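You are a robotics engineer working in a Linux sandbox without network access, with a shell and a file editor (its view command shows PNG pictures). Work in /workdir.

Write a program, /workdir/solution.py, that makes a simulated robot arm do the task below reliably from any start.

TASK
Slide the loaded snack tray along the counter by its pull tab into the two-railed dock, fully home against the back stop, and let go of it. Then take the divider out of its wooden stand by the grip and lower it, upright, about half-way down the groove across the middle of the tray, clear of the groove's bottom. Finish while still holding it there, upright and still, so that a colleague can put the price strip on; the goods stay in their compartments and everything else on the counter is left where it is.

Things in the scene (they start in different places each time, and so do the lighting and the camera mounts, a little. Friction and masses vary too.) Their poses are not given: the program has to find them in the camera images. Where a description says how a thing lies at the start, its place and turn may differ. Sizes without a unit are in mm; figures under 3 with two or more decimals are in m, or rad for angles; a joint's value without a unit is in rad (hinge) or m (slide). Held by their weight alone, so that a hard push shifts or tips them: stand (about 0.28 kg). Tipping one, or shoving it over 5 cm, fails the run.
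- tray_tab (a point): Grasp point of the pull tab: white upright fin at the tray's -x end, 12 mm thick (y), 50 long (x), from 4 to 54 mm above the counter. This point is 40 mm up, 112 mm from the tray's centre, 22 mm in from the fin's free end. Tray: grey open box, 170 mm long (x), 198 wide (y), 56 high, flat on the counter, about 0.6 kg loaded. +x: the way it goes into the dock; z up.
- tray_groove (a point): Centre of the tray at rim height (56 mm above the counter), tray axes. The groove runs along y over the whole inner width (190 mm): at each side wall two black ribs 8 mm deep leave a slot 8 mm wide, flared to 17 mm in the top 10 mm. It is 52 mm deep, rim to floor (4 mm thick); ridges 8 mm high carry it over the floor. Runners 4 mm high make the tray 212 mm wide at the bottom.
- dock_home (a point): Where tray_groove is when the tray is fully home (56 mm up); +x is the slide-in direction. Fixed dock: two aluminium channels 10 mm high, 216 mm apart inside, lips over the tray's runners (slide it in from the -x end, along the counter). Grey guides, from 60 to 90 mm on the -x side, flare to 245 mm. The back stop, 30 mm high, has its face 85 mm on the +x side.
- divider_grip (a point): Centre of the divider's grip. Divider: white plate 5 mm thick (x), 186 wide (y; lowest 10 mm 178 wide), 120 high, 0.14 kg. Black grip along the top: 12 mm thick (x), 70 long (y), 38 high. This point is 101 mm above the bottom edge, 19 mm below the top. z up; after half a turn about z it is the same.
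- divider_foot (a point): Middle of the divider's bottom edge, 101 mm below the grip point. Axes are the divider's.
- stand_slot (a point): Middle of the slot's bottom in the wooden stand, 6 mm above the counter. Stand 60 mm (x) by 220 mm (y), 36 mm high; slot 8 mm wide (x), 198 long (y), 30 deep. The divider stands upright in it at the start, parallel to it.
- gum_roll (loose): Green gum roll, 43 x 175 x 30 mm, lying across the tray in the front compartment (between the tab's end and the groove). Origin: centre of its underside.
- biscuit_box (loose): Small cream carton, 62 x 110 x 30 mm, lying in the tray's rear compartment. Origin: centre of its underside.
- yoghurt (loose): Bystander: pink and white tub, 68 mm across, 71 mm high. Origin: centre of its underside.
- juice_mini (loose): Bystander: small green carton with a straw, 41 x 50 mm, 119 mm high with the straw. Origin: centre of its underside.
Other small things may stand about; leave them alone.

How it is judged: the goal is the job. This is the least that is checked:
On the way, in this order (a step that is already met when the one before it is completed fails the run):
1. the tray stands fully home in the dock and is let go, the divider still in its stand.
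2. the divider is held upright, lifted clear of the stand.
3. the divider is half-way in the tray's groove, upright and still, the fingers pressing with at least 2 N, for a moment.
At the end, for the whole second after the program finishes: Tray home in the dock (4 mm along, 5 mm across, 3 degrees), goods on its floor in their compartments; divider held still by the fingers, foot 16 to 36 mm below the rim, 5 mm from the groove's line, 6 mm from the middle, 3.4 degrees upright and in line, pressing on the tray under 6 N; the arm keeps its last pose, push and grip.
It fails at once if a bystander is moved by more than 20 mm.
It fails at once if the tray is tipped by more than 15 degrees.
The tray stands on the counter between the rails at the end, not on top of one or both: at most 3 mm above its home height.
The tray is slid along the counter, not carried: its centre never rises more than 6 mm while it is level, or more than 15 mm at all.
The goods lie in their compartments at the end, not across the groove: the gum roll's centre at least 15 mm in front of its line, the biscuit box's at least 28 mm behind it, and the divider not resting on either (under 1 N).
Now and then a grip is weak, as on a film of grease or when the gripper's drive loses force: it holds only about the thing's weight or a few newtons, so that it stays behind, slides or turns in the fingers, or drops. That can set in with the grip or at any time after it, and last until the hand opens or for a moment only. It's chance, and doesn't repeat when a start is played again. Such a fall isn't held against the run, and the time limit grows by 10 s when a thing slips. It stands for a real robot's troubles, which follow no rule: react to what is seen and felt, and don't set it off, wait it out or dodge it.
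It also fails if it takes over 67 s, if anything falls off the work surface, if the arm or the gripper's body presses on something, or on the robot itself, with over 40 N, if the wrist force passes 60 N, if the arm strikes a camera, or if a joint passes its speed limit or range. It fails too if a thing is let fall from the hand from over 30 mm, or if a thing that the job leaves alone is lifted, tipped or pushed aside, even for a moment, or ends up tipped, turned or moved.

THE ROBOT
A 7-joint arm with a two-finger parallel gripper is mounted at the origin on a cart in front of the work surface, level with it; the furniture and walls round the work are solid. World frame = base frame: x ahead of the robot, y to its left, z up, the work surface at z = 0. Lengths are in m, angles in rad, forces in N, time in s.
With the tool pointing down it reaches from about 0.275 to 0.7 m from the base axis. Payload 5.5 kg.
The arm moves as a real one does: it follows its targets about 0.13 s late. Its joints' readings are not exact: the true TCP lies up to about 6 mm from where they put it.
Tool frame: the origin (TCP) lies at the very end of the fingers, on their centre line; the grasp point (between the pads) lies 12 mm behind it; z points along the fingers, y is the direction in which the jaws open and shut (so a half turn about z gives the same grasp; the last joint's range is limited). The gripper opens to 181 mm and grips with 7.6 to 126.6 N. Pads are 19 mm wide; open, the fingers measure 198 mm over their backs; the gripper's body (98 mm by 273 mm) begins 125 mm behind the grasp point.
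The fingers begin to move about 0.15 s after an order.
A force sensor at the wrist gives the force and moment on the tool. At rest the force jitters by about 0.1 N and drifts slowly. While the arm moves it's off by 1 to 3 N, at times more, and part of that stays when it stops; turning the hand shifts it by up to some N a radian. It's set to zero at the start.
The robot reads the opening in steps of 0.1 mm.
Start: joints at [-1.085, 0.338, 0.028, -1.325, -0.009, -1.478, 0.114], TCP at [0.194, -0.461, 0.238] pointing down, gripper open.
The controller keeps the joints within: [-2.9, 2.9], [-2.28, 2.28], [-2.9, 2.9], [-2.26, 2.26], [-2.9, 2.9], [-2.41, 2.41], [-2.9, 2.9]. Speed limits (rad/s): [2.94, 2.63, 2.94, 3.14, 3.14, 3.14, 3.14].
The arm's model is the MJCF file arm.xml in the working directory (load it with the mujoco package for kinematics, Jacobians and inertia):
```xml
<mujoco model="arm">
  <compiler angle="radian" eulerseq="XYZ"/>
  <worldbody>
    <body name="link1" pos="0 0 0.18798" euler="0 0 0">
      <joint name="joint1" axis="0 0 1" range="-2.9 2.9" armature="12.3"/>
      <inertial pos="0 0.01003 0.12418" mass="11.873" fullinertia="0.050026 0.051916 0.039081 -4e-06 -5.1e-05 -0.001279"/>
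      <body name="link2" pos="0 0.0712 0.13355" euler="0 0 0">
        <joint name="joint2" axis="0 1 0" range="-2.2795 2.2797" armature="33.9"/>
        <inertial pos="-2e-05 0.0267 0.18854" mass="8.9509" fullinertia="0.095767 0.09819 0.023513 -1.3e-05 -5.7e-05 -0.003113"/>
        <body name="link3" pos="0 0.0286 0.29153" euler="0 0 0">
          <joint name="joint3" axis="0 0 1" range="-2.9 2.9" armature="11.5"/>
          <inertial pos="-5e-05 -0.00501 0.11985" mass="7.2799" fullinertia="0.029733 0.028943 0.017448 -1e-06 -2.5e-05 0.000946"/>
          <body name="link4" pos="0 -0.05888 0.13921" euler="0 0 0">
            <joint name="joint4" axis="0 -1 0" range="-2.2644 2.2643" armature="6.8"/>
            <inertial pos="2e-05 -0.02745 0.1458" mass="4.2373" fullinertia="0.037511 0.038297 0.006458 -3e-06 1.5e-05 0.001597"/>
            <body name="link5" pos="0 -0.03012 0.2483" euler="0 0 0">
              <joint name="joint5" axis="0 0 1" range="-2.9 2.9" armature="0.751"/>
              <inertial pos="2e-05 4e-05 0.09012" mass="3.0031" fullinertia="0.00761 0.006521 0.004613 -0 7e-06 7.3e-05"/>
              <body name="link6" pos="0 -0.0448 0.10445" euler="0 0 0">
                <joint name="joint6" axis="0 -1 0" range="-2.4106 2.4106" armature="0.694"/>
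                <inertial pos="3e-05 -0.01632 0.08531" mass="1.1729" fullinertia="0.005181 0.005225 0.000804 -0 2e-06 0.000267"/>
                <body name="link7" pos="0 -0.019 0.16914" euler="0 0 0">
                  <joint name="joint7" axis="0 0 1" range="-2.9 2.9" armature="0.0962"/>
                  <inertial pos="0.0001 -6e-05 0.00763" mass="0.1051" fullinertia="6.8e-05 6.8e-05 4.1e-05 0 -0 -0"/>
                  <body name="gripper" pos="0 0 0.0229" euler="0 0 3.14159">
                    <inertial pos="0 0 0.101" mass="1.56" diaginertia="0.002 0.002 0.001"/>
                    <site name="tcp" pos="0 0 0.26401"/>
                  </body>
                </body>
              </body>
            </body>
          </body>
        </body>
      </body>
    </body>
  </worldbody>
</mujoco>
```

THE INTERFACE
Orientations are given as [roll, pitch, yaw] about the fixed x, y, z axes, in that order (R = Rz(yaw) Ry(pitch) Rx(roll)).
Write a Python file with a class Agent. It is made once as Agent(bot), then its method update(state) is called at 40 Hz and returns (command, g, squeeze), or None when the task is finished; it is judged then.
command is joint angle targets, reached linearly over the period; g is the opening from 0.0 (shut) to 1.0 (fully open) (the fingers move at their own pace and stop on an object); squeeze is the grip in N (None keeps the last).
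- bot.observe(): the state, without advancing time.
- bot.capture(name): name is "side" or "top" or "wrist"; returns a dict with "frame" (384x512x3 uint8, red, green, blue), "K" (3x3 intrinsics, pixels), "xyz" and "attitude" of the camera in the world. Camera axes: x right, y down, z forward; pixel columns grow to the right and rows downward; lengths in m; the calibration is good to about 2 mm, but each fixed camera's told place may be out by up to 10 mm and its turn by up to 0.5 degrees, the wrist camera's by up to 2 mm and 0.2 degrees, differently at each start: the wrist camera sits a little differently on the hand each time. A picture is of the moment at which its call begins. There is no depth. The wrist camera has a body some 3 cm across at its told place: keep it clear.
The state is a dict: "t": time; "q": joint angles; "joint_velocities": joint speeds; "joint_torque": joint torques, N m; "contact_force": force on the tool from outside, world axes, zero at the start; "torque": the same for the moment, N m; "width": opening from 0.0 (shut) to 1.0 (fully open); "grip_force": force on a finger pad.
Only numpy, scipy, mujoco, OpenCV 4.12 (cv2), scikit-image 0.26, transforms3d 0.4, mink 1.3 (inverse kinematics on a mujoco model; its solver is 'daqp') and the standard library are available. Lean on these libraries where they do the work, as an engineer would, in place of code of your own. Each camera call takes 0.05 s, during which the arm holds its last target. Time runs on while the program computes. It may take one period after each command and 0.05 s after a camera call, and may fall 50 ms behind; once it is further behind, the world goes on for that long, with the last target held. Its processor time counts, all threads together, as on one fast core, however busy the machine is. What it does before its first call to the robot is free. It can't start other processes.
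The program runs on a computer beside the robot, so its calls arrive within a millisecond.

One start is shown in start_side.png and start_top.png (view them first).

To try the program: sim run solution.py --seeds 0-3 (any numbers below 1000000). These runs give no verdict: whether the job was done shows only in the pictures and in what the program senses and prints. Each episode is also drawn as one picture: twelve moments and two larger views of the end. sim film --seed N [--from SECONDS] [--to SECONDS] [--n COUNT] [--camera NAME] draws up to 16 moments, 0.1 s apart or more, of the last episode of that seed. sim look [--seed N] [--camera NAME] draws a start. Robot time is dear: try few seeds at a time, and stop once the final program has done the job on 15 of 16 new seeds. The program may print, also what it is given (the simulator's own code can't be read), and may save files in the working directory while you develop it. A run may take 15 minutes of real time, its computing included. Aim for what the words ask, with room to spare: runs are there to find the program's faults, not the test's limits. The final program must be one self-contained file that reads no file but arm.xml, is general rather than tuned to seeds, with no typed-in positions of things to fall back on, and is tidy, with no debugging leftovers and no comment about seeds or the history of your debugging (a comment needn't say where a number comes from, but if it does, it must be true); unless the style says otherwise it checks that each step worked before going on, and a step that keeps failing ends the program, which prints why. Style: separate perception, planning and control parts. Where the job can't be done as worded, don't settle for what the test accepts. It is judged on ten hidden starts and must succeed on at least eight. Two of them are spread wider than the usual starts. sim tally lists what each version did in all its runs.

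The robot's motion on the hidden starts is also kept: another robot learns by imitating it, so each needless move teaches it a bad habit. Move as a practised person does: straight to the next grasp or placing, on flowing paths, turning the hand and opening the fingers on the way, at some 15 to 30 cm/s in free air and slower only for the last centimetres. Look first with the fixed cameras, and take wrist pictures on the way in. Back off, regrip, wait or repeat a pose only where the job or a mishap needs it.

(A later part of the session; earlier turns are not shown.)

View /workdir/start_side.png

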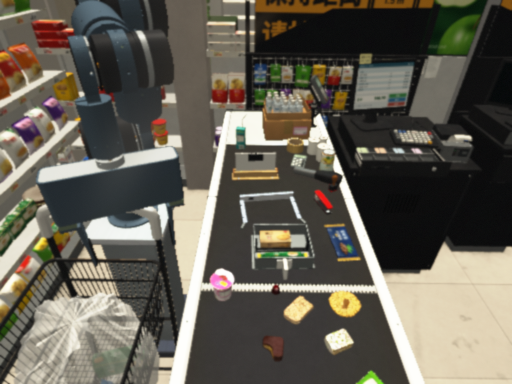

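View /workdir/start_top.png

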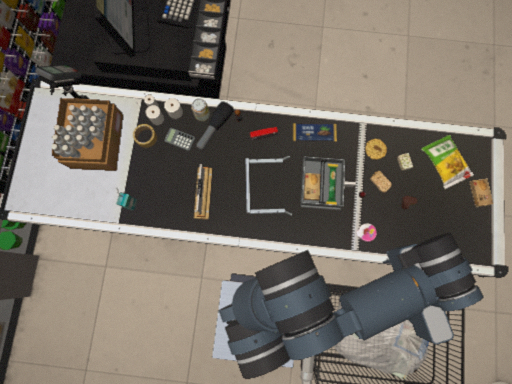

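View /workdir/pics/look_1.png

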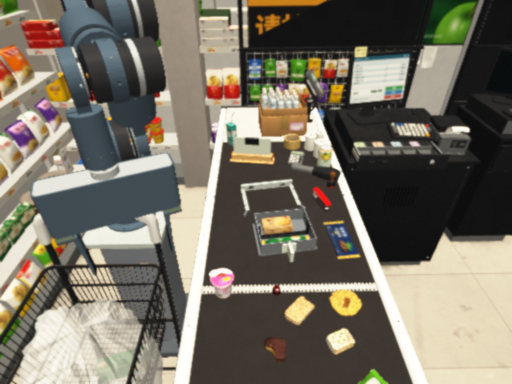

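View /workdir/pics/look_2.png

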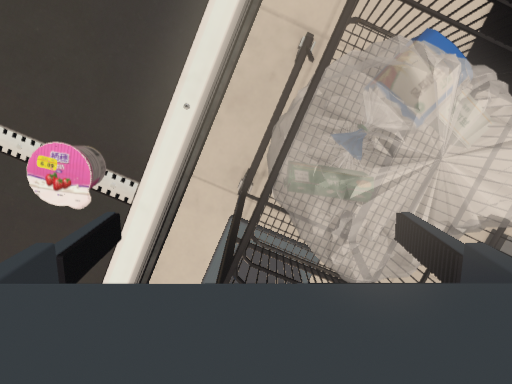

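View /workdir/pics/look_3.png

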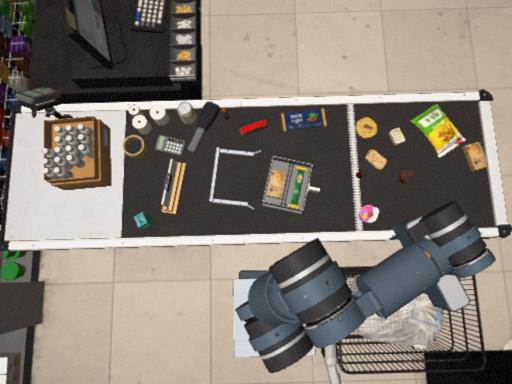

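```bash
cd /workdir; sed -i '/print(/d; /for n in .*: *$/d' probe.py; cat probe.py; sim run probe.py --seeds 2-11 | grep -c ran
cat > v.py <<'E'
import pickle,glob,cv2,numpy as np
from transforms3d.euler import euler2mat
fs=sorted(glob.glob('data/start_*.pkl'))
def rect(c,z,x0=0.2,x1=0.8,y0=-0.45,y1=0.55,r=0.0015):
    R=euler2mat(*c['attitude']);X,Y=np.meshgrid(np.arange(x1,x0,-r),np.arange(y1,y0,-r),indexing='ij')
    P=np.stack([X,Y,X*0+z],-1);p=((P-c['xyz'])@R)@c['K'].T
    return cv2.remap(c['frame'],(p[...,0]/p[...,2]).astype('f'),(p[...,1]/p[...,2]).astype('f'),cv2.INTER_CUBIC)
ims=[rect(pickle.load(open(f,'rb'))['top'],0.01) for f in fs]
cv2.imwrite('o.png',np.vstack([np.hstack(ims[i:i+3]) for i in range(0,12,3)])[...,::-1])
d=pickle.load(open(fs[0],'rb'))
cv2.imwrite('o2.png',np.hstack([cv2.resize(d['top']['frame'][120:250,170:380],None,fx=5,fy=5,interpolation=cv2.INTER_CUBIC),cv2.resize(d['side']['frame'][140:302,200:340],(560,650),interpolation=cv2.INTER_CUBIC)])[...,::-1])
E
python v.py
```

View /workdir/o.png

View /workdir/o2.png

```text
import pickle, numpy as np, os, time
class Agent:
    def __init__(s,bot):
        s.bot=bot
        d={n:bot.capture(n) for n in ['side','top','wrist']}
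        d['state']=bot.observe()
        np.set_printoptions(precision=4,suppress=True)
        os.makedirs('data',exist_ok=True)
        pickle.dump(d,open('data/start_%d.pkl'%time.time_ns(),'wb'))
    def update(s,st): return None
10
```

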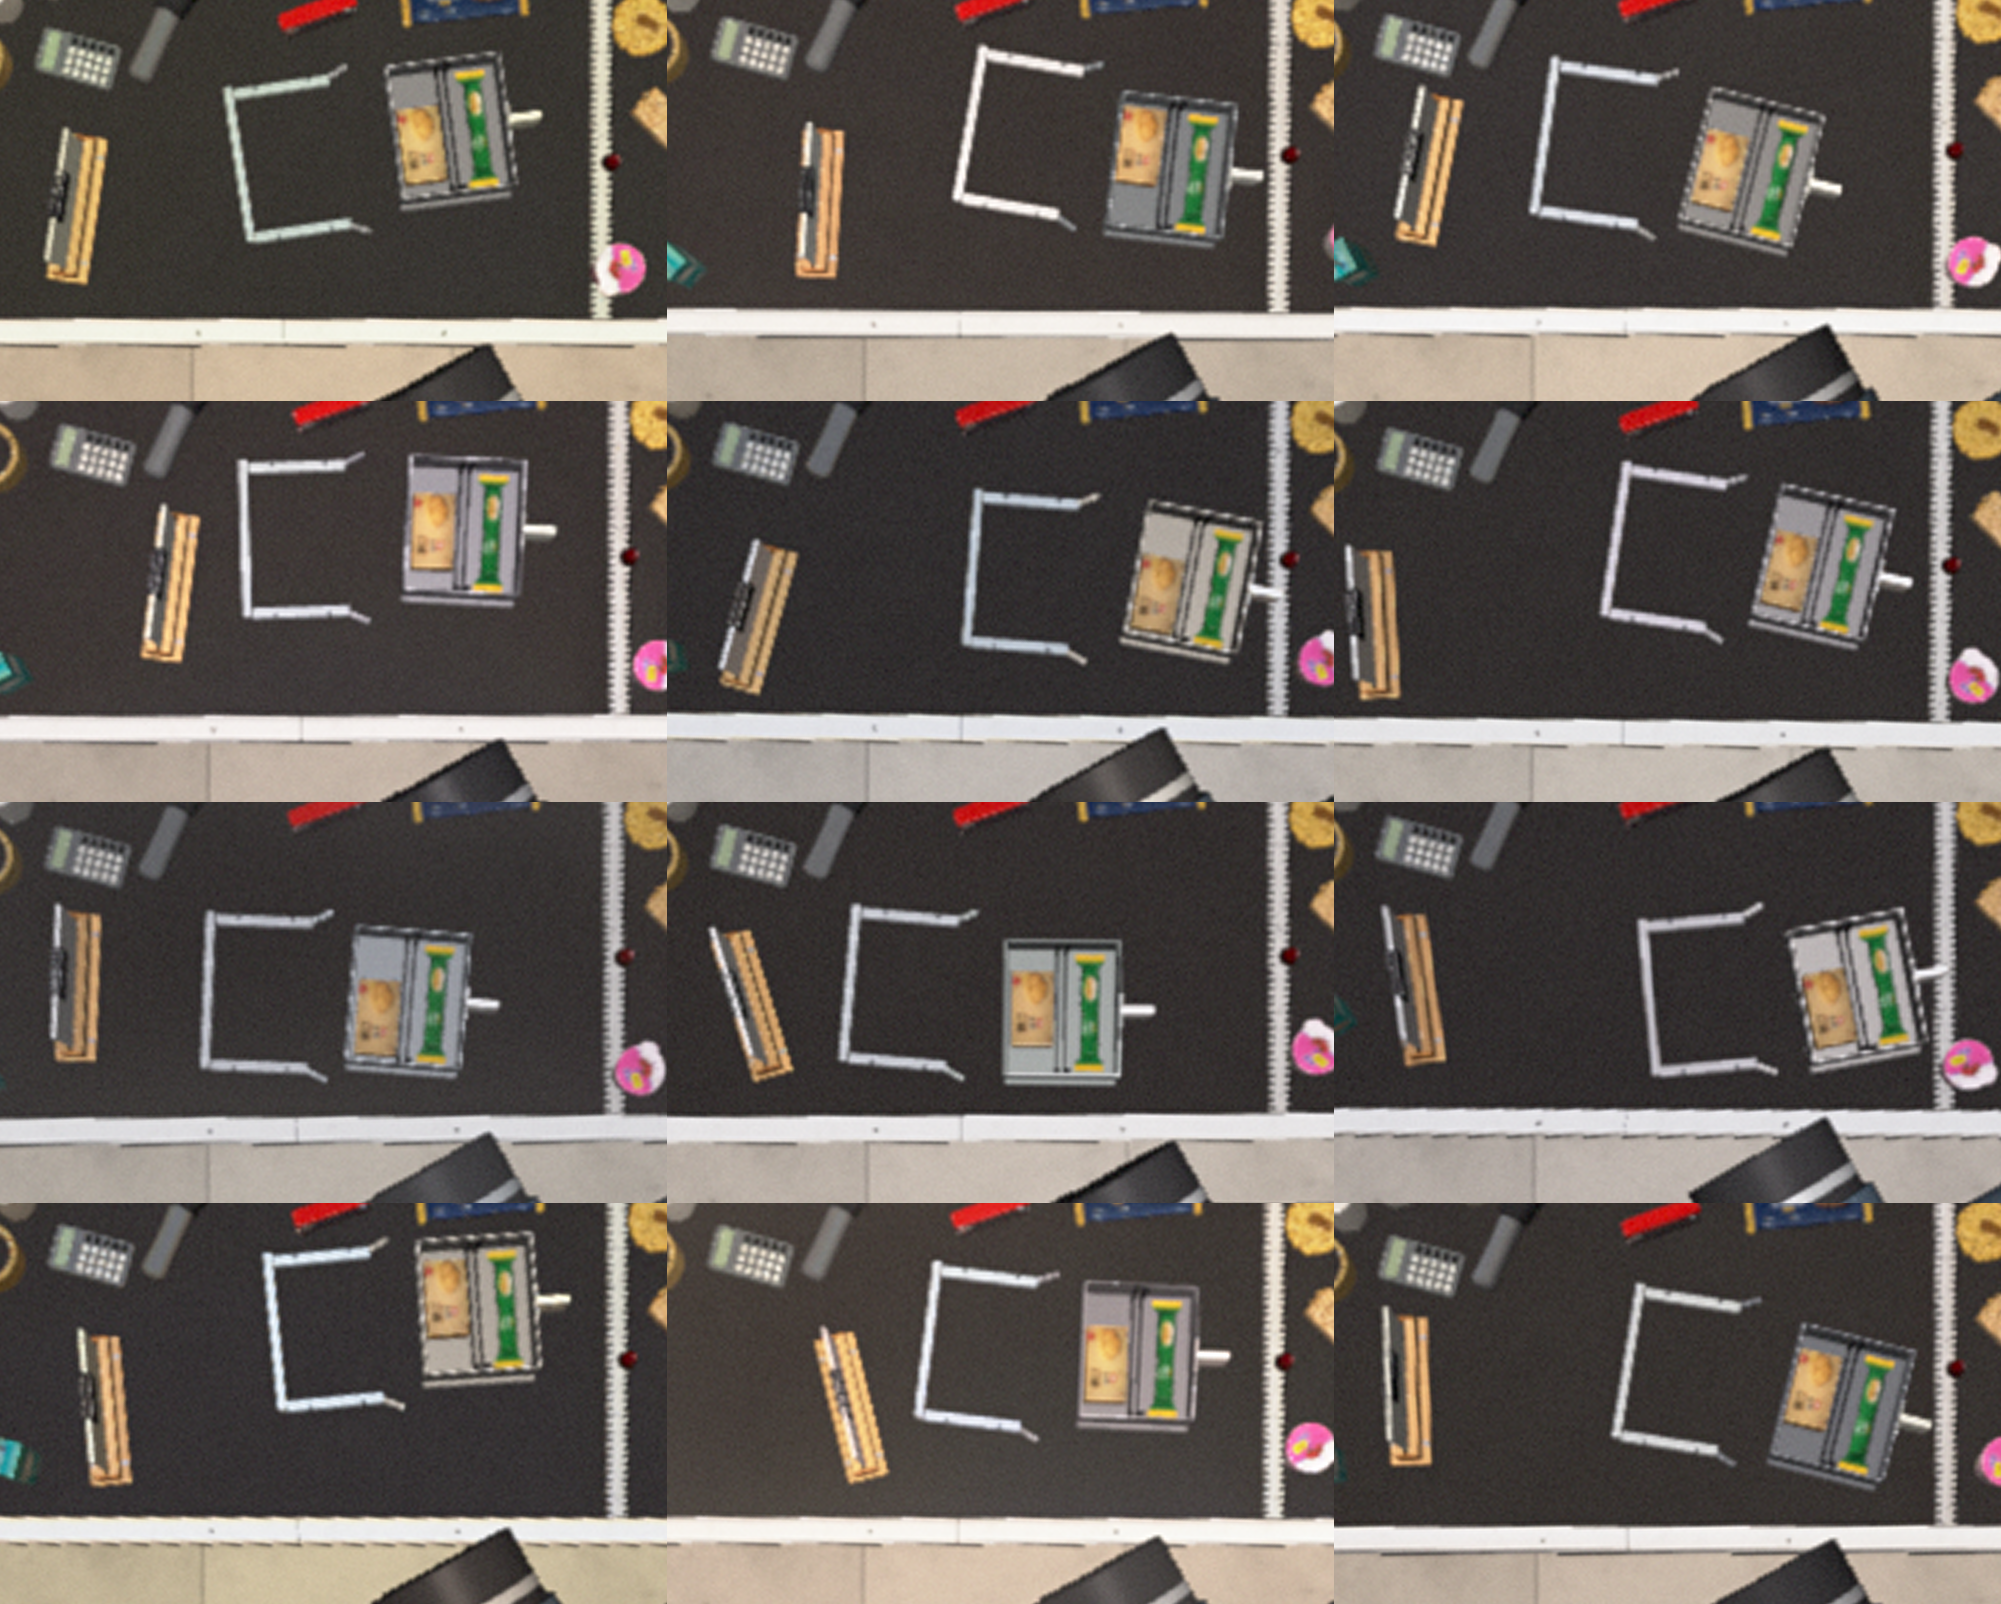

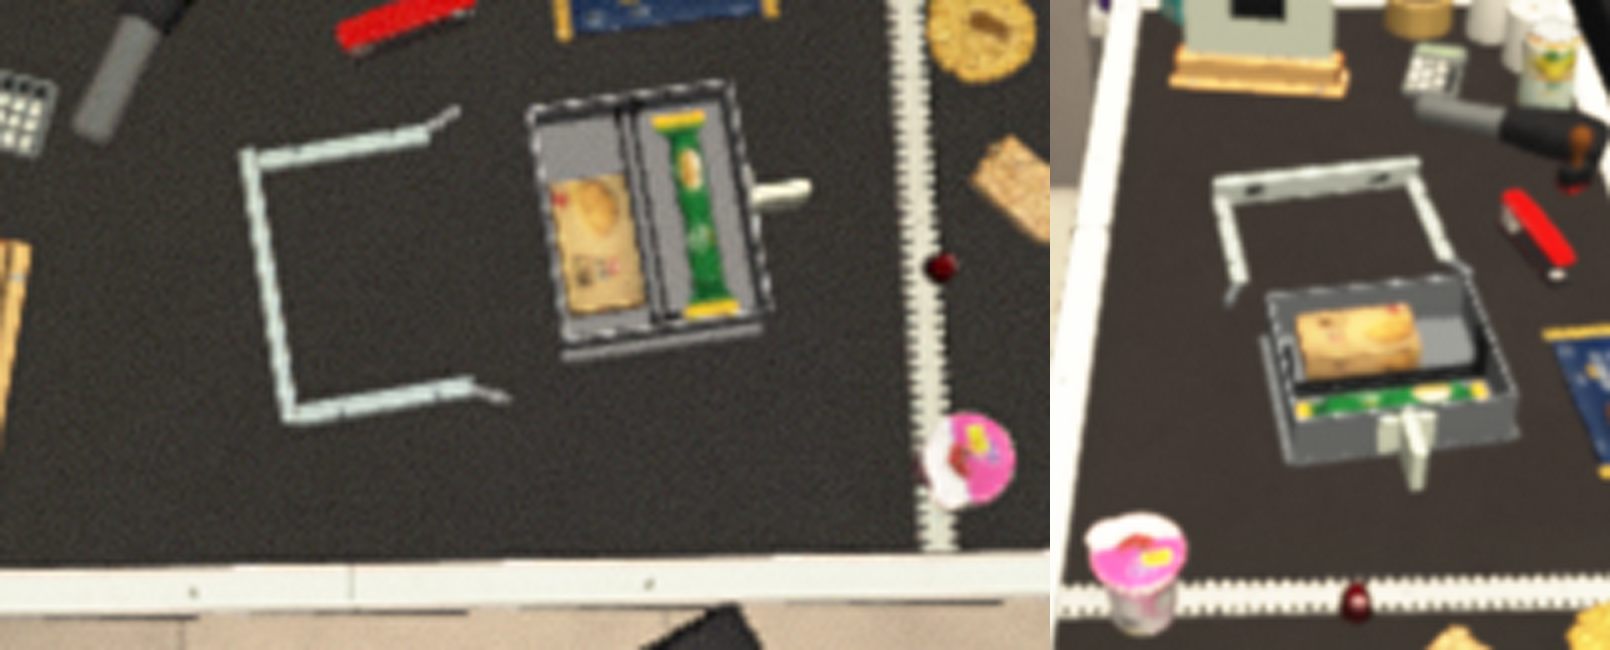

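```bash
cd /workdir; cat > coarse.py <<'E'
import cv2, numpy as np, time
from transforms3d.euler import euler2mat
cv2.setNumThreads(1)
CELL=0.004
def rect(c,z,x0=0.2,x1=0.85,y0=-0.7,y1=0.75):
    R=euler2mat(*c['attitude']);X,Y=np.meshgrid(np.arange(x0,x1,CELL),np.arange(y0,y1,CELL))
    P=np.stack([X,Y,X*0+z],-1);p=((P-c['xyz'])@R)@c['K'].T
    return cv2.remap(c['frame'],(p[...,0]/p[...,2]).astype('f'),(p[...,1]/p[...,2]).astype('f'),cv2.INTER_LINEAR)
DARK=(50,50,50)
PLANS={
'dock':(0.015,150,360,[((-60,97,103,117),(200,200,200)),((-60,97,-117,-103),(200,200,200)),((85,97,-117,117),(200,200,200)),((-90,-60,113,121),(130,130,130)),((-90,-60,-121,-113),(130,130,130))]),
'tray':(0.035,150,360,[((-85,85,-99,99),(120,120,120)),((-8,8,-95,95),(50,50,50)),((-134,-85,-7,7),(230,230,230)),((-58,-30,-80,80),(30,120,40)),((-62,-26,75,87),(220,190,40)),((-62,-26,-87,-75),(220,190,40)),((15,77,-55,55),(215,170,110))]),
'stand':(0.025,130,180,[((-30,30,-110,110),(195,150,100))])}
def templates(name):
    z,half,span,parts=PLANS[name]
    n=int(half/4)*2+1
    big=np.zeros((n*4,n*4,3),np.uint8);big[:]=DARK;c=n*2
    for (a,b,d,e),col in parts: big[c+d:c+e,c+a:c+b]=col
    base=cv2.GaussianBlur(cv2.resize(big,(n,n),interpolation=cv2.INTER_AREA),(0,0),1.2)
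    out=[]
    for a in range(0,span,6):
        M=cv2.getRotationMatrix2D((n//2,n//2),-a,1)
        out.append((np.radians(a),cv2.warpAffine(base,M,(n,n),borderValue=DARK)))
    return out
def feat(im,name):
    f=im.astype('f')
    if name=='dock': return f.min(2)
    if name=='stand': return np.clip(f[...,0]-f[...,2],0,80)
    return np.dstack([f.mean(2),1.5*(f[...,1]-f[...,0])])
T={n:[(a,feat(t,n)) for a,t in templates(n)] for n in PLANS}
def find(c,name):
    im=feat(cv2.GaussianBlur(rect(c,PLANS[name][0]),(0,0),1.0),name)
    best=[]
    for a,t in T[name]:
        r=cv2.matchTemplate(im,t,cv2.TM_CCOEFF_NORMED);_,v,_,l=cv2.minMaxLoc(r)
        h=t.shape[0]//2
        best.append((v,0.2+(l[0]+h)*CELL,-0.7+(l[1]+h)*CELL,a))
    b=max(best); other=max([x[0] for x in best if np.hypot(x[1]-b[1],x[2]-b[2])>0.05 or abs(np.sin((x[3]-b[3])/(2 if name!='stand' else 1)))>0.4] or [0])
    return b,other
if __name__=='__main__':
    import pickle,glob
    for f in sorted(glob.glob('data/start_*.pkl')):
        c=pickle.load(open(f,'rb'))['top'];t=time.time()
        print(' | '.join('%s %.2f(%.2f) %.3f %.3f %4.0f'%(n,b[0],o,b[1],b[2],np.degrees(b[3])) for n in PLANS for b,o in [find(c,n)]),'%.2f'%(time.time()-t))
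E
python coarse.py
python - <<'E'
import pickle,glob,mujoco,numpy as np
from transforms3d.euler import euler2mat,mat2euler
np.set_printoptions(precision=4,suppress=True)
m=mujoco.MjModel.from_xml_path('arm.xml');d=mujoco.MjData(m)
for f in sorted(glob.glob('data/start_*.pkl'))[:5]:
    s=pickle.load(open(f,'rb'));d.qpos[:]=s['state']['q'];mujoco.mj_kinematics(m,d)
    R=d.site_xmat[0].reshape(3,3);p=d.site_xpos[0];c=s['wrist']
    print(p,np.array(mat2euler(R)),R.T@(c['xyz']-p),(R.T@euler2mat(*c['attitude'])).ravel())
E
```

```text
dock 0.90(0.57) 0.564 0.100   96 | tray 0.87(0.58) 0.592 -0.120  102 | stand 0.87(0.66) 0.484 0.424   78 0.30
dock 0.90(0.58) 0.596 0.008   78 | tray 0.83(0.60) 0.540 -0.196   84 | stand 0.81(0.67) 0.492 0.312   84 0.30
dock 0.90(0.58) 0.580 0.144   84 | tray 0.89(0.59) 0.536 -0.072   78 | stand 0.86(0.67) 0.540 0.396   78 0.30
dock 0.96(0.56) 0.592 0.092   90 | tray 0.86(0.58) 0.600 -0.140   90 | stand 0.83(0.68) 0.516 0.284   78 0.30
dock 0.94(0.58) 0.540 0.004   84 | tray 0.66(0.45) 0.520 -0.228   84 | stand 0.89(0.71) 0.468 0.404   72 0.31
dock 0.86(0.56) 0.576 0.040   84 | tray 0.85(0.57) 0.544 -0.172   78 | stand 0.86(0.69) 0.460 0.476   90 0.32
dock 0.79(0.60) 0.512 0.148   90 | tray 0.82(0.56) 0.492 -0.056   90 | stand 0.83(0.71) 0.516 0.420   84 0.30
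dock 0.91(0.57) 0.516 0.188   84 | tray 0.83(0.57) 0.480 -0.040   90 | stand 0.82(0.64) 0.496 0.412  102 0.30
dock 0.85(0.58) 0.512 -0.012   96 | tray 0.64(0.42) 0.512 -0.228  102 | stand 0.83(0.66) 0.516 0.416   96 0.30
dock 0.90(0.58) 0.612 0.048   96 | tray 0.82(0.56) 0.632 -0.160   96 | stand 0.88(0.64) 0.484 0.384   96 0.30
dock 0.94(0.57) 0.580 0.068   84 | tray 0.86(0.57) 0.560 -0.148   90 | stand 0.92(0.62) 0.492 0.272  102 0.30
dock 0.91(0.58) 0.544 0.020   78 | tray 0.83(0.60) 0.488 -0.200   78 | stand 0.84(0.67) 0.516 0.428   90 0.30
[ 0.1941 -0.4605  0.2381] [-3.1415  0.001  -1.172 ] [ 0.0726 -0.0041 -0.243 ] [-0.001  -0.9793 -0.2026  1.     -0.0012  0.0009 -0.0011 -0.2026  0.9793]
[ 0.1941 -0.4605  0.238 ] [-3.1415  0.001  -1.172 ] [ 0.0726 -0.0041 -0.243 ] [-0.001  -0.9793 -0.2026  1.     -0.0012  0.0009 -0.0011 -0.2026  0.9793]
[ 0.1941 -0.4605  0.2381] [-3.1415  0.001  -1.172 ] [ 0.0726 -0.0041 -0.243 ] [-0.001  -0.9793 -0.2026  1.     -0.0012  0.0009 -0.0011 -0.2026  0.9793]
[ 0.1941 -0.4605  0.2381] [-3.1415  0.001  -1.1719] [ 0.0726 -0.0041 -0.243 ] [-0.001  -0.9793 -0.2026  1.     -0.0012  0.0009 -0.0011 -0.2025  0.9793]
[ 0.1941 -0.4605  0.238 ] [-3.1415  0.001  -1.172 ] [ 0.0726 -0.0041 -0.243 ] [-0.001  -0.9793 -0.2025  1.     -0.0012  0.0009 -0.0011 -0.2025  0.9793]
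```

```bash
cd /workdir; cat > probe2.py <<'E'
import sys; sys.path.insert(0,'/workdir')
import pickle, numpy as np, os, time, mujoco, mink
from transforms3d.euler import euler2mat
import coarse
class Agent:
    def __init__(s,bot):
        s.bot=bot
        s.m=mujoco.MjModel.from_xml_path('arm.xml');s.cfg=mink.Configuration(s.m)
        s.task=mink.FrameTask('tcp','site',1.0,0.5);s.post=mink.PostureTask(s.m,cost=np.array([0,0,0.02,0,0.02,0,0]));s.post.set_target(np.zeros(7))
        s.log=[];s.pics=[];s.g=s.run()
    def ik(s,p):
        s.task.set_target(mink.SE3.from_rotation_and_translation(mink.SO3.from_matrix(euler2mat(np.pi,0,p[3])),np.array(p[:3])))
        for _ in range(2): s.cfg.integrate_inplace(mink.solve_ik(s.cfg,[s.task,s.post],1.0,'daqp',1e-4),1.0)
        return s.cfg.q
    def cap(s,n,tag):
        st=s.bot.observe();c=s.bot.capture(n);c.update(state=st,tag=tag,name=n);s.pics.append(c);return c
    def go(s,p,T,g,snap=None):
        a=s.p;p=np.array(p);n=int(T*40)
        for i in range(1,n+1):
            u=i/n;u=u**3*(10-15*u+6*u*u);s.p=a+(p-a)*u
            yield s.ik(s.p),g,20
            if snap and i in (n//2,3*n//4): s.cap('wrist',snap+'_mov')
        for i in range(14): yield s.ik(s.p),g,20
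    def run(s):
        st=s.bot.observe();s.cfg.update(st['q']);s.p=np.array([0.1941,-0.4605,0.238,-1.172])
        c=s.cap('top','start');s.cap('side','start')
        P={n:np.array(coarse.find(c,n)[0][1:]) for n in coarse.PLANS}
        s.P=P
        def at(n,x,z,dy=0): 
            p=P[n];return [p[0]+x*np.cos(p[2]),p[1]+x*np.sin(p[2]),z,p[2]+dy]
        yield from s.go(at('tray',-0.112,0.2),2.2,0.3,'tray');s.cap('wrist','tray')
        yield from s.go(at('tray',-0.112,0.08),1,0.3);s.cap('wrist','tray')
        yield from s.go(at('dock',-0.112,0.08),1.6,0.3,'dock');s.cap('wrist','dock')
        yield from s.go(at('dock',0,0.19,-np.pi/2),1.6,0.3);s.cap('wrist','dock')
        yield from s.go(at('stand',0,0.17,-np.pi/2),1.8,0.3,'stand');s.cap('wrist','stand');s.cap('top','e');s.cap('side','e')
        yield from s.go(at('tray',0,0.19,-np.pi/2),2.6,0.07);s.cap('wrist','tray')
    def update(s,st):
        try:
            r=next(s.g);s.log.append((st,r[0],s.p));return r
        except StopIteration:
            pickle.dump(dict(log=s.log,pics=s.pics,P=s.P),open('data/hover_%d.pkl'%time.time_ns(),'wb'))
E
sim run probe2.py --seeds 3-4
cat > v.py <<'E'
import pickle,glob,cv2,numpy as np
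d=pickle.load(open(sorted(glob.glob('data/hover_*.pkl'))[0],'rb'))
ims=[c['frame'][:290] for c in d['pics'] if c['name']=='wrist']
print(len(ims))
cv2.imwrite('o.png',np.vstack([np.hstack(ims[i:i+3]) for i in range(0,12,3)])[...,::-1])
E
python v.py
```

View /workdir/o.png

```text
seed 3: ran (15.28 s, 0.28 s of it while the program computed)
  peaks (forces smoothed over 0.04 s; joint_speed as a share of its limit): {'wrist_N': 2.73, 'joint_speed': 0.64}
seed 4: ran (15.28 s, 0.28 s of it while the program computed)
  peaks (forces smoothed over 0.04 s; joint_speed as a share of its limit): {'wrist_N': 3.07, 'joint_speed': 0.65}
seed 3 drawn, picture: /workdir/pics/film_14_3.png
seed 4 drawn, picture: /workdir/pics/film_14_4.png
2 run
12
```

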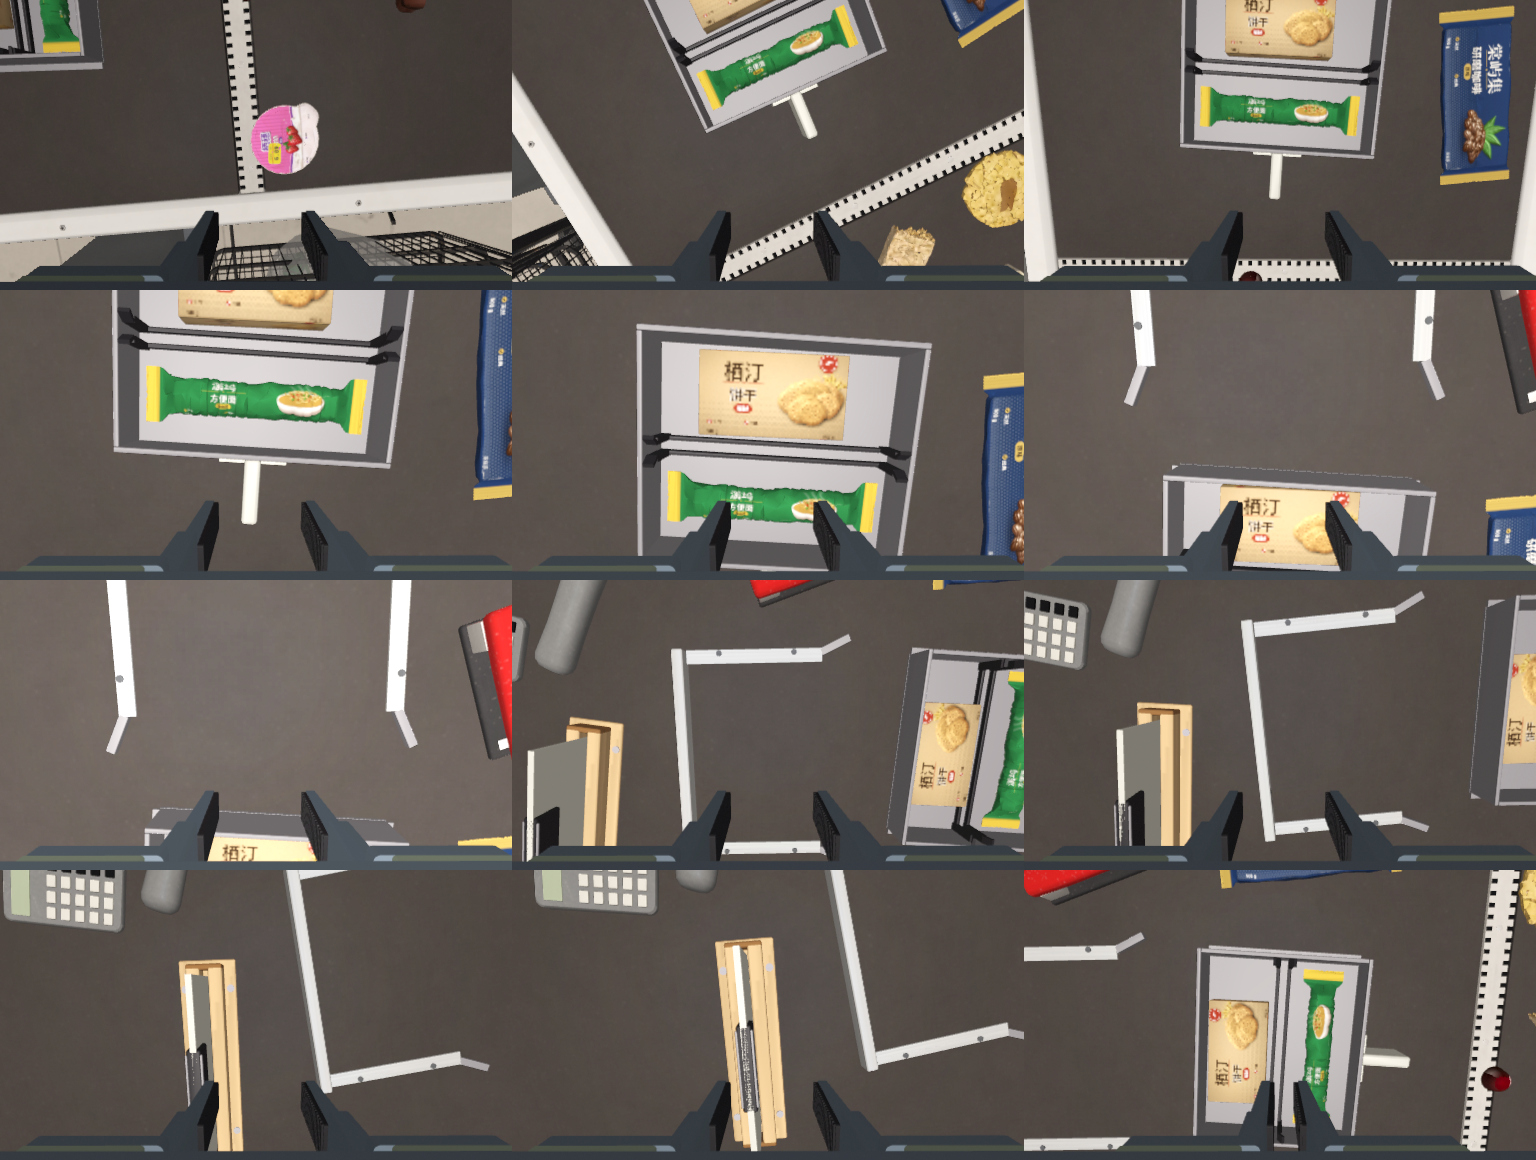

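```bash
cd /workdir; python -c "import matplotlib; print(matplotlib.__version__)"; cat > v.py <<'E'
import pickle,glob,cv2,numpy as np,mujoco
from transforms3d.euler import euler2mat
np.set_printoptions(precision=3,suppress=True,linewidth=200)
d=pickle.load(open(sorted(glob.glob('data/hover_*.pkl'))[0],'rb'))
W=[c for c in d['pics'] if c['name']=='wrist']
m=mujoco.MjModel.from_xml_path('arm.xml');D=mujoco.MjData(m)
def fk(q):
    D.qpos[:]=q;mujoco.mj_kinematics(m,D);return D.site_xpos[0].copy(),D.site_xmat[0].reshape(3,3).copy()
for c in W:
    p,R=fk(c['state']['q']);print(c['tag'],R.T@(c['xyz']-p)*1000)
pp=None
for i,(st,q,p) in enumerate(d['log'][:230]):
    x=fk(st['q'])[0]
    if 36<i<75 or i%5==0: print('%.3f'%st['t'],(p[:3]-x)*1000,'v',np.linalg.norm(x-pp[0])/(st['t']-pp[1]) if pp else 0,st['contact_force'],st['torque'],'%.3f'%st['width'])
    pp=x,st['t']
z=lambda c,a,b,e,f,k:cv2.resize(c['frame'][a:b,e:f],None,fx=k,fy=k,interpolation=cv2.INTER_CUBIC)
S=[c for c in d['pics'] if c['name']=='side'][1]
cv2.imwrite('o.png',np.vstack([np.hstack([z(W[3],0,290,100,420,3),z(W[10],0,290,130,450,3)]),np.hstack([z(W[7],0,290,0,320,3),z(S,0,290,100,420,3)])])[...,::-1])
E
python v.py
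```

View /workdir/o.png

```text
tray_mov [  72.604   -4.055 -243.019]
tray_mov [  72.604   -4.054 -243.016]
tray [  72.605   -4.053 -243.018]
tray [  72.603   -4.054 -243.019]
dock_mov [  72.601   -4.057 -243.014]
dock_mov [  72.603   -4.055 -243.014]
dock [  72.605   -4.054 -243.015]
dock [  72.604   -4.05  -243.016]
stand_mov [  72.602   -4.057 -243.015]
stand_mov [  72.606   -4.053 -243.021]
stand [  72.603   -4.057 -243.017]
tray [  72.6     -4.054 -243.013]
0.000 [ 0.013 -0.016 -0.05 ] v 0 [0. 0. 0.] [-0.001 -0.002 -0.003] 1.000
0.508 [ 1.225  0.244 -0.477] v 0.009311262441415199 [ 0.167 -0.289  0.18 ] [ 0.014 -0.054  0.007] 1.000
0.633 [ 7.785  2.936 -1.465] v 0.00574129895692785 [-0.965 -0.482  0.806] [-0.038  0.093 -0.014] 0.925
0.758 [14.456  6.767 -2.046] v 0.06462752264825408 [-1.074 -0.07  -0.268] [-0.001  0.067 -0.014] 0.781
0.883 [21.942 13.36  -3.824] v 0.1189766582940668 [-0.367  1.317 -0.231] [-0.031  0.083 -0.007] 0.630
1.008 [29.98  19.781 -5.856] v 0.18437157847276006 [-1.17   0.453 -0.703] [-0.059  0.072 -0.01 ] 0.480
1.133 [38.232 24.013 -7.378] v 0.25042734505549147 [-1.509  0.92  -1.557] [-0.023  0.086 -0.011] 0.335
1.258 [45.841 26.166 -7.335] v 0.3060119585474744 [-1.044 -2.728  0.458] [-0.049  0.048 -0.009] 0.303
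1.308 [49.247 25.755 -6.209] v 0.32363429892765017 [-0.667 -0.351 -0.131] [ 0.008  0.081 -0.004] 0.301
1.333 [50.711 25.658 -5.79 ] v 0.33140667475441765 [-1.136 -0.65   0.882] [ 0.02   0.091 -0.007] 0.301
1.358 [51.869 25.762 -5.57 ] v 0.3405499666134011 [-2.092 -2.122  2.416] [ 0.023  0.091 -0.006] 0.300
1.383 [52.73  26.035 -5.533] v 0.3500121604828729 [-2.888 -0.093  1.632] [ 0.009  0.082 -0.007] 0.300
1.408 [53.329 26.417 -5.617] v 0.35922123712571297 [ 0.061 -0.778 -1.207] [ 0.007  0.073 -0.01 ] 0.300
1.433 [53.695 26.862 -5.76 ] v 0.3679135369310363 [0.612 1.107 1.924] [ 0.008  0.061 -0.001] 0.300
1.458 [53.854 27.324 -5.917] v 0.3758211157188819 [2.138 0.054 0.237] [-0.     0.053 -0.005] 0.300
1.483 [53.826 27.781 -6.055] v 0.382708925648129 [ 0.199 -0.32  -1.749] [-0.002  0.043 -0.004] 0.300
1.558 [36.184 20.407 -4.612] v 0.38518035699881203 [ 1.633 -1.488 -1.425] [ 0.16  -0.332  0.051] 0.300
1.583 [37.575 21.475 -4.498] v 0.31973087268875267 [ 0.32  -0.04   1.473] [ 0.163 -0.309  0.017] 0.300
1.608 [40.058 22.919 -4.374] v 0.2718105953086766 [-0.455 -1.145  2.932] [-0.006 -0.136 -0.02 ] 0.300
1.633 [43.065 24.264 -4.347] v 0.2514558760630325 [-2.484 -2.1    0.3  ] [-0.037  0.035 -0.022] 0.300
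1.658 [45.89  25.413 -4.503] v 0.25676677858329877 [-3.607  0.272  0.34 ] [-0.047  0.166 -0.013] 0.300
1.683 [48.022 26.342 -4.837] v 0.27988523091760875 [-0.022 -0.203  1.235] [-0.054  0.209 -0.018] 0.300
1.708 [49.296 27.058 -5.284] v 0.30845943749130567 [-0.301 -0.503  2.098] [-0.045  0.194 -0.012] 0.300
1.733 [49.763 27.533 -5.758] v 0.33535972749193255 [ 1.206 -2.279  2.16 ] [-0.043  0.146 -0.007] 0.300
1.758 [49.604 27.756 -6.172] v 0.3554554136806731 [-1.061 -2.261  2.368] [-0.036  0.096 -0.005] 0.300
1.783 [49.007 27.719 -6.461] v 0.36828069331099184 [-0.938 -0.573 -0.142] [-0.028  0.059 -0.001] 0.300
1.808 [48.128 27.453 -6.595] v 0.37446659269086974 [-0.347 -1.028 -0.5  ] [-0.011  0.023  0.001] 0.300
1.833 [47.081 27.003 -6.579] v 0.3751782826742952 [-1.188 -4.099  1.345] [0.006 0.001 0.003] 0.300
1.858 [45.934 26.402 -6.431] v 0.3723156112230431 [-0.773 -2.93   1.096] [ 0.017 -0.009  0.005] 0.300
1.883 [44.703 25.693 -6.192] v 0.3674701944007305 [-1.114 -2.343 -3.488] [ 0.022 -0.021  0.004] 0.300
1.908 [43.419 24.915 -5.885] v 0.3601953989045907 [-0.028 -2.174 -1.812] [ 0.026 -0.021  0.01 ] 0.300
1.933 [42.067 24.089 -5.558] v 0.35238260356408274 [-0.005 -3.288 -0.183] [ 0.035 -0.027  0.004] 0.300
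1.958 [40.654 23.226 -5.21 ] v 0.34366373604807465 [ 1.26  -2.919  0.038] [ 0.034 -0.026  0.007] 0.300
1.983 [39.178 22.35  -4.885] v 0.3339370196104256 [ 0.687 -0.76   0.508] [ 0.038 -0.03   0.008] 0.300
2.008 [37.636 21.453 -4.566] v 0.3241471576416824 [-1.619  1.682  0.303] [ 0.039 -0.033  0.01 ] 0.300
2.033 [36.021 20.537 -4.271] v 0.3141949071565677 [-3.851  0.783  1.239] [ 0.039 -0.042  0.01 ] 0.300
2.058 [34.354 19.61  -3.992] v 0.3031081540566581 [-3.998 -0.143  0.864] [ 0.041 -0.039  0.017] 0.300
2.083 [32.636 18.668 -3.721] v 0.2918429218964006 [-2.746  0.497  1.308] [ 0.045 -0.043  0.013] 0.300
2.158 [19.503 11.862 -2.042] v 0.2649198701845589 [-0.236  0.498  0.045] [ 0.14  -0.206  0.043] 0.300
2.183 [19.033 11.695 -1.527] v 0.20804078244771648 [ 0.769  0.319 -0.858] [ 0.119 -0.247  0.022] 0.300
2.208 [19.248 11.717 -0.976] v 0.16752141452470326 [ 0.278 -0.493 -0.565] [ 0.034 -0.142 -0.002] 0.300
2.233 [19.816 11.688 -0.593] v 0.1416212386628016 [ 0.1   -1.635 -0.254] [ 0.021 -0.028  0.005] 0.300
2.258 [20.245 11.555 -0.499] v 0.13312711267614288 [ 0.153 -0.513 -1.56 ] [0.001 0.068 0.001] 0.300
2.283 [20.151 11.302 -0.685] v 0.13925013386020213 [-0.21  -0.415 -0.641] [0.001 0.097 0.008] 0.300
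2.308 [19.409 10.953 -1.064] v 0.15074003391221985 [-0.073 -0.991 -0.78 ] [-0.001  0.082  0.008] 0.300
2.333 [18.107 10.495 -1.479] v 0.16005330432512926 [-0.148  0.295 -0.273] [0.    0.046 0.009] 0.300
2.358 [16.426  9.914 -1.821] v 0.1632642100807811 [-0.648  0.674 -0.155] [0.007 0.006 0.014] 0.300
2.483 [ 7.633  5.858 -0.999] v 0.11128846226446597 [-0.966 -1.026 -0.24 ] [ 0.027 -0.061  0.019] 0.300
2.608 [1.667 2.294 0.838] v 0.04828310938360698 [-0.41  -0.485 -1.378] [ 0.029 -0.061  0.016] 0.300
2.733 [-0.157  0.677  0.65 ] v 0.01441842803314863 [-0.573 -0.466 -0.114] [ 0.024 -0.002  0.012] 0.300
2.858 [-0.071  0.443  0.013] v 0.0029984073379256105 [-1.15  -1.101 -0.33 ] [-0.007  0.021  0.011] 0.300
2.983 [ 0.079  0.391 -0.155] v 0.0014845064221837433 [-1.337 -1.096 -0.2  ] [0.    0.024 0.005] 0.300
3.158 [ 0.086  0.391 -1.349] v 0.0004470754581363896 [-1.283 -1.005 -0.39 ] [-0.005  0.022  0.015] 0.300
3.283 [ 0.082  0.386 -9.793] v 0.00025803816180161305 [-1.318 -1.099 -0.217] [-0.007  0.015  0.013] 0.300
3.408 [ -2.719   1.324 -23.228] v 0.09654966379123638 [-0.921 -1.     1.539] [-0.028 -0.043  0.005] 0.300
3.533 [ -1.439   0.906 -31.085] v 0.1651198148307624 [-2.059  0.433  0.129] [0.003 0.039 0.009] 0.300
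3.658 [ -1.705   1.002 -35.852] v 0.19499179600693253 [-0.624 -1.364  0.837] [-0.004  0.018  0.01 ] 0.300
3.783 [ -1.552   0.962 -31.84 ] v 0.21440823981267224 [-0.197 -0.825  0.625] [-0.008  0.019  0.011] 0.300
3.908 [ -0.799   0.713 -20.239] v 0.1724168430040646 [-0.689  0.3   -0.318] [0.002 0.019 0.006] 0.300
4.033 [-0.271  0.543 -7.697] v 0.09378689599237718 [-0.504 -1.652 -1.035] [-0.003  0.014  0.011] 0.300
4.158 [-0.071  0.479 -1.69 ] v 0.021201061812447335 [-0.934 -0.963 -0.801] [-0.005  0.025  0.007] 0.300
4.283 [-0.482  0.625 -1.07 ] v 0.0028678572043376116 [-1.203 -0.746  0.093] [-0.007  0.016  0.011] 0.300
4.408 [-0.301  0.564 -0.754] v 0.0034393812390249804 [-1.292 -0.769 -0.123] [-0.006  0.025  0.002] 0.300
4.583 [-0.076  1.464 -0.49 ] v 0.0012891161270099235 [-1.396 -0.918  0.153] [0.001 0.023 0.008] 0.300
4.708 [0.104 7.007 0.133] v 0.0157475164446431 [-0.891 -1.069  0.176] [-0.044  0.013  0.01 ] 0.300
4.833 [ 1.032 15.56   3.288] v 0.07063645360656046 [-1.602 -0.708 -1.632] [-0.093  0.014  0.003] 0.300
4.958 [ 1.229 24.688  4.334] v 0.12323041131382097 [-1.604 -1.603 -1.026] [-0.113  0.015  0.01 ] 0.300
5.083 [-0.26  32.437  1.829] v 0.1866138646694223 [-0.351 -3.026  0.254] [-0.079  0.006  0.016] 0.300
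5.208 [-1.113 38.024  0.327] v 0.23401186152740763 [-1.922 -2.934 -0.422] [-0.062  0.016  0.013] 0.300
5.383 [-0.609 28.347 -0.145] v 0.21801284212665353 [0.15  1.723 0.459] [0.241 0.04  0.012] 0.300
5.508 [-1.66  36.84  -0.408] v 0.210443830434409 [-1.311 -2.532 -1.404] [-0.126 -0.01   0.003] 0.300
5.633 [-0.775 33.483  0.282] v 0.24989713301728578 [-1.179 -0.543  0.417] [0.016 0.032 0.007] 0.300
5.808 [-0.366 15.235 -0.326] v 0.1963411872089596 [-1.631  1.389 -0.501] [0.227 0.029 0.003] 0.300
5.933 [-0.517 13.407 -0.323] v 0.09161933167645418 [-1.251  0.257  0.398] [-0.011  0.013  0.011] 0.300
6.058 [-0.014  7.276  0.268] v 0.07738666838264509 [-2.116 -1.295  0.206] [0.055 0.022 0.003] 0.300
6.183 [0.066 1.072 0.285] v 0.03519205494637291 [-0.936 -0.917  0.062] [0.057 0.017 0.005] 0.300
6.308 [-0.011 -0.183  0.153] v 0.0004672890712346814 [-1.389 -0.873 -0.043] [-0.011  0.018  0.006] 0.300
Traceback (most recent call last):
  File "<string>", line 1, in <module>
    import matplotlib; print(matplotlib.__version__)
    ^^^^^^^^^^^^^^^^^
ModuleNotFoundError: No module named 'matplotlib'
```

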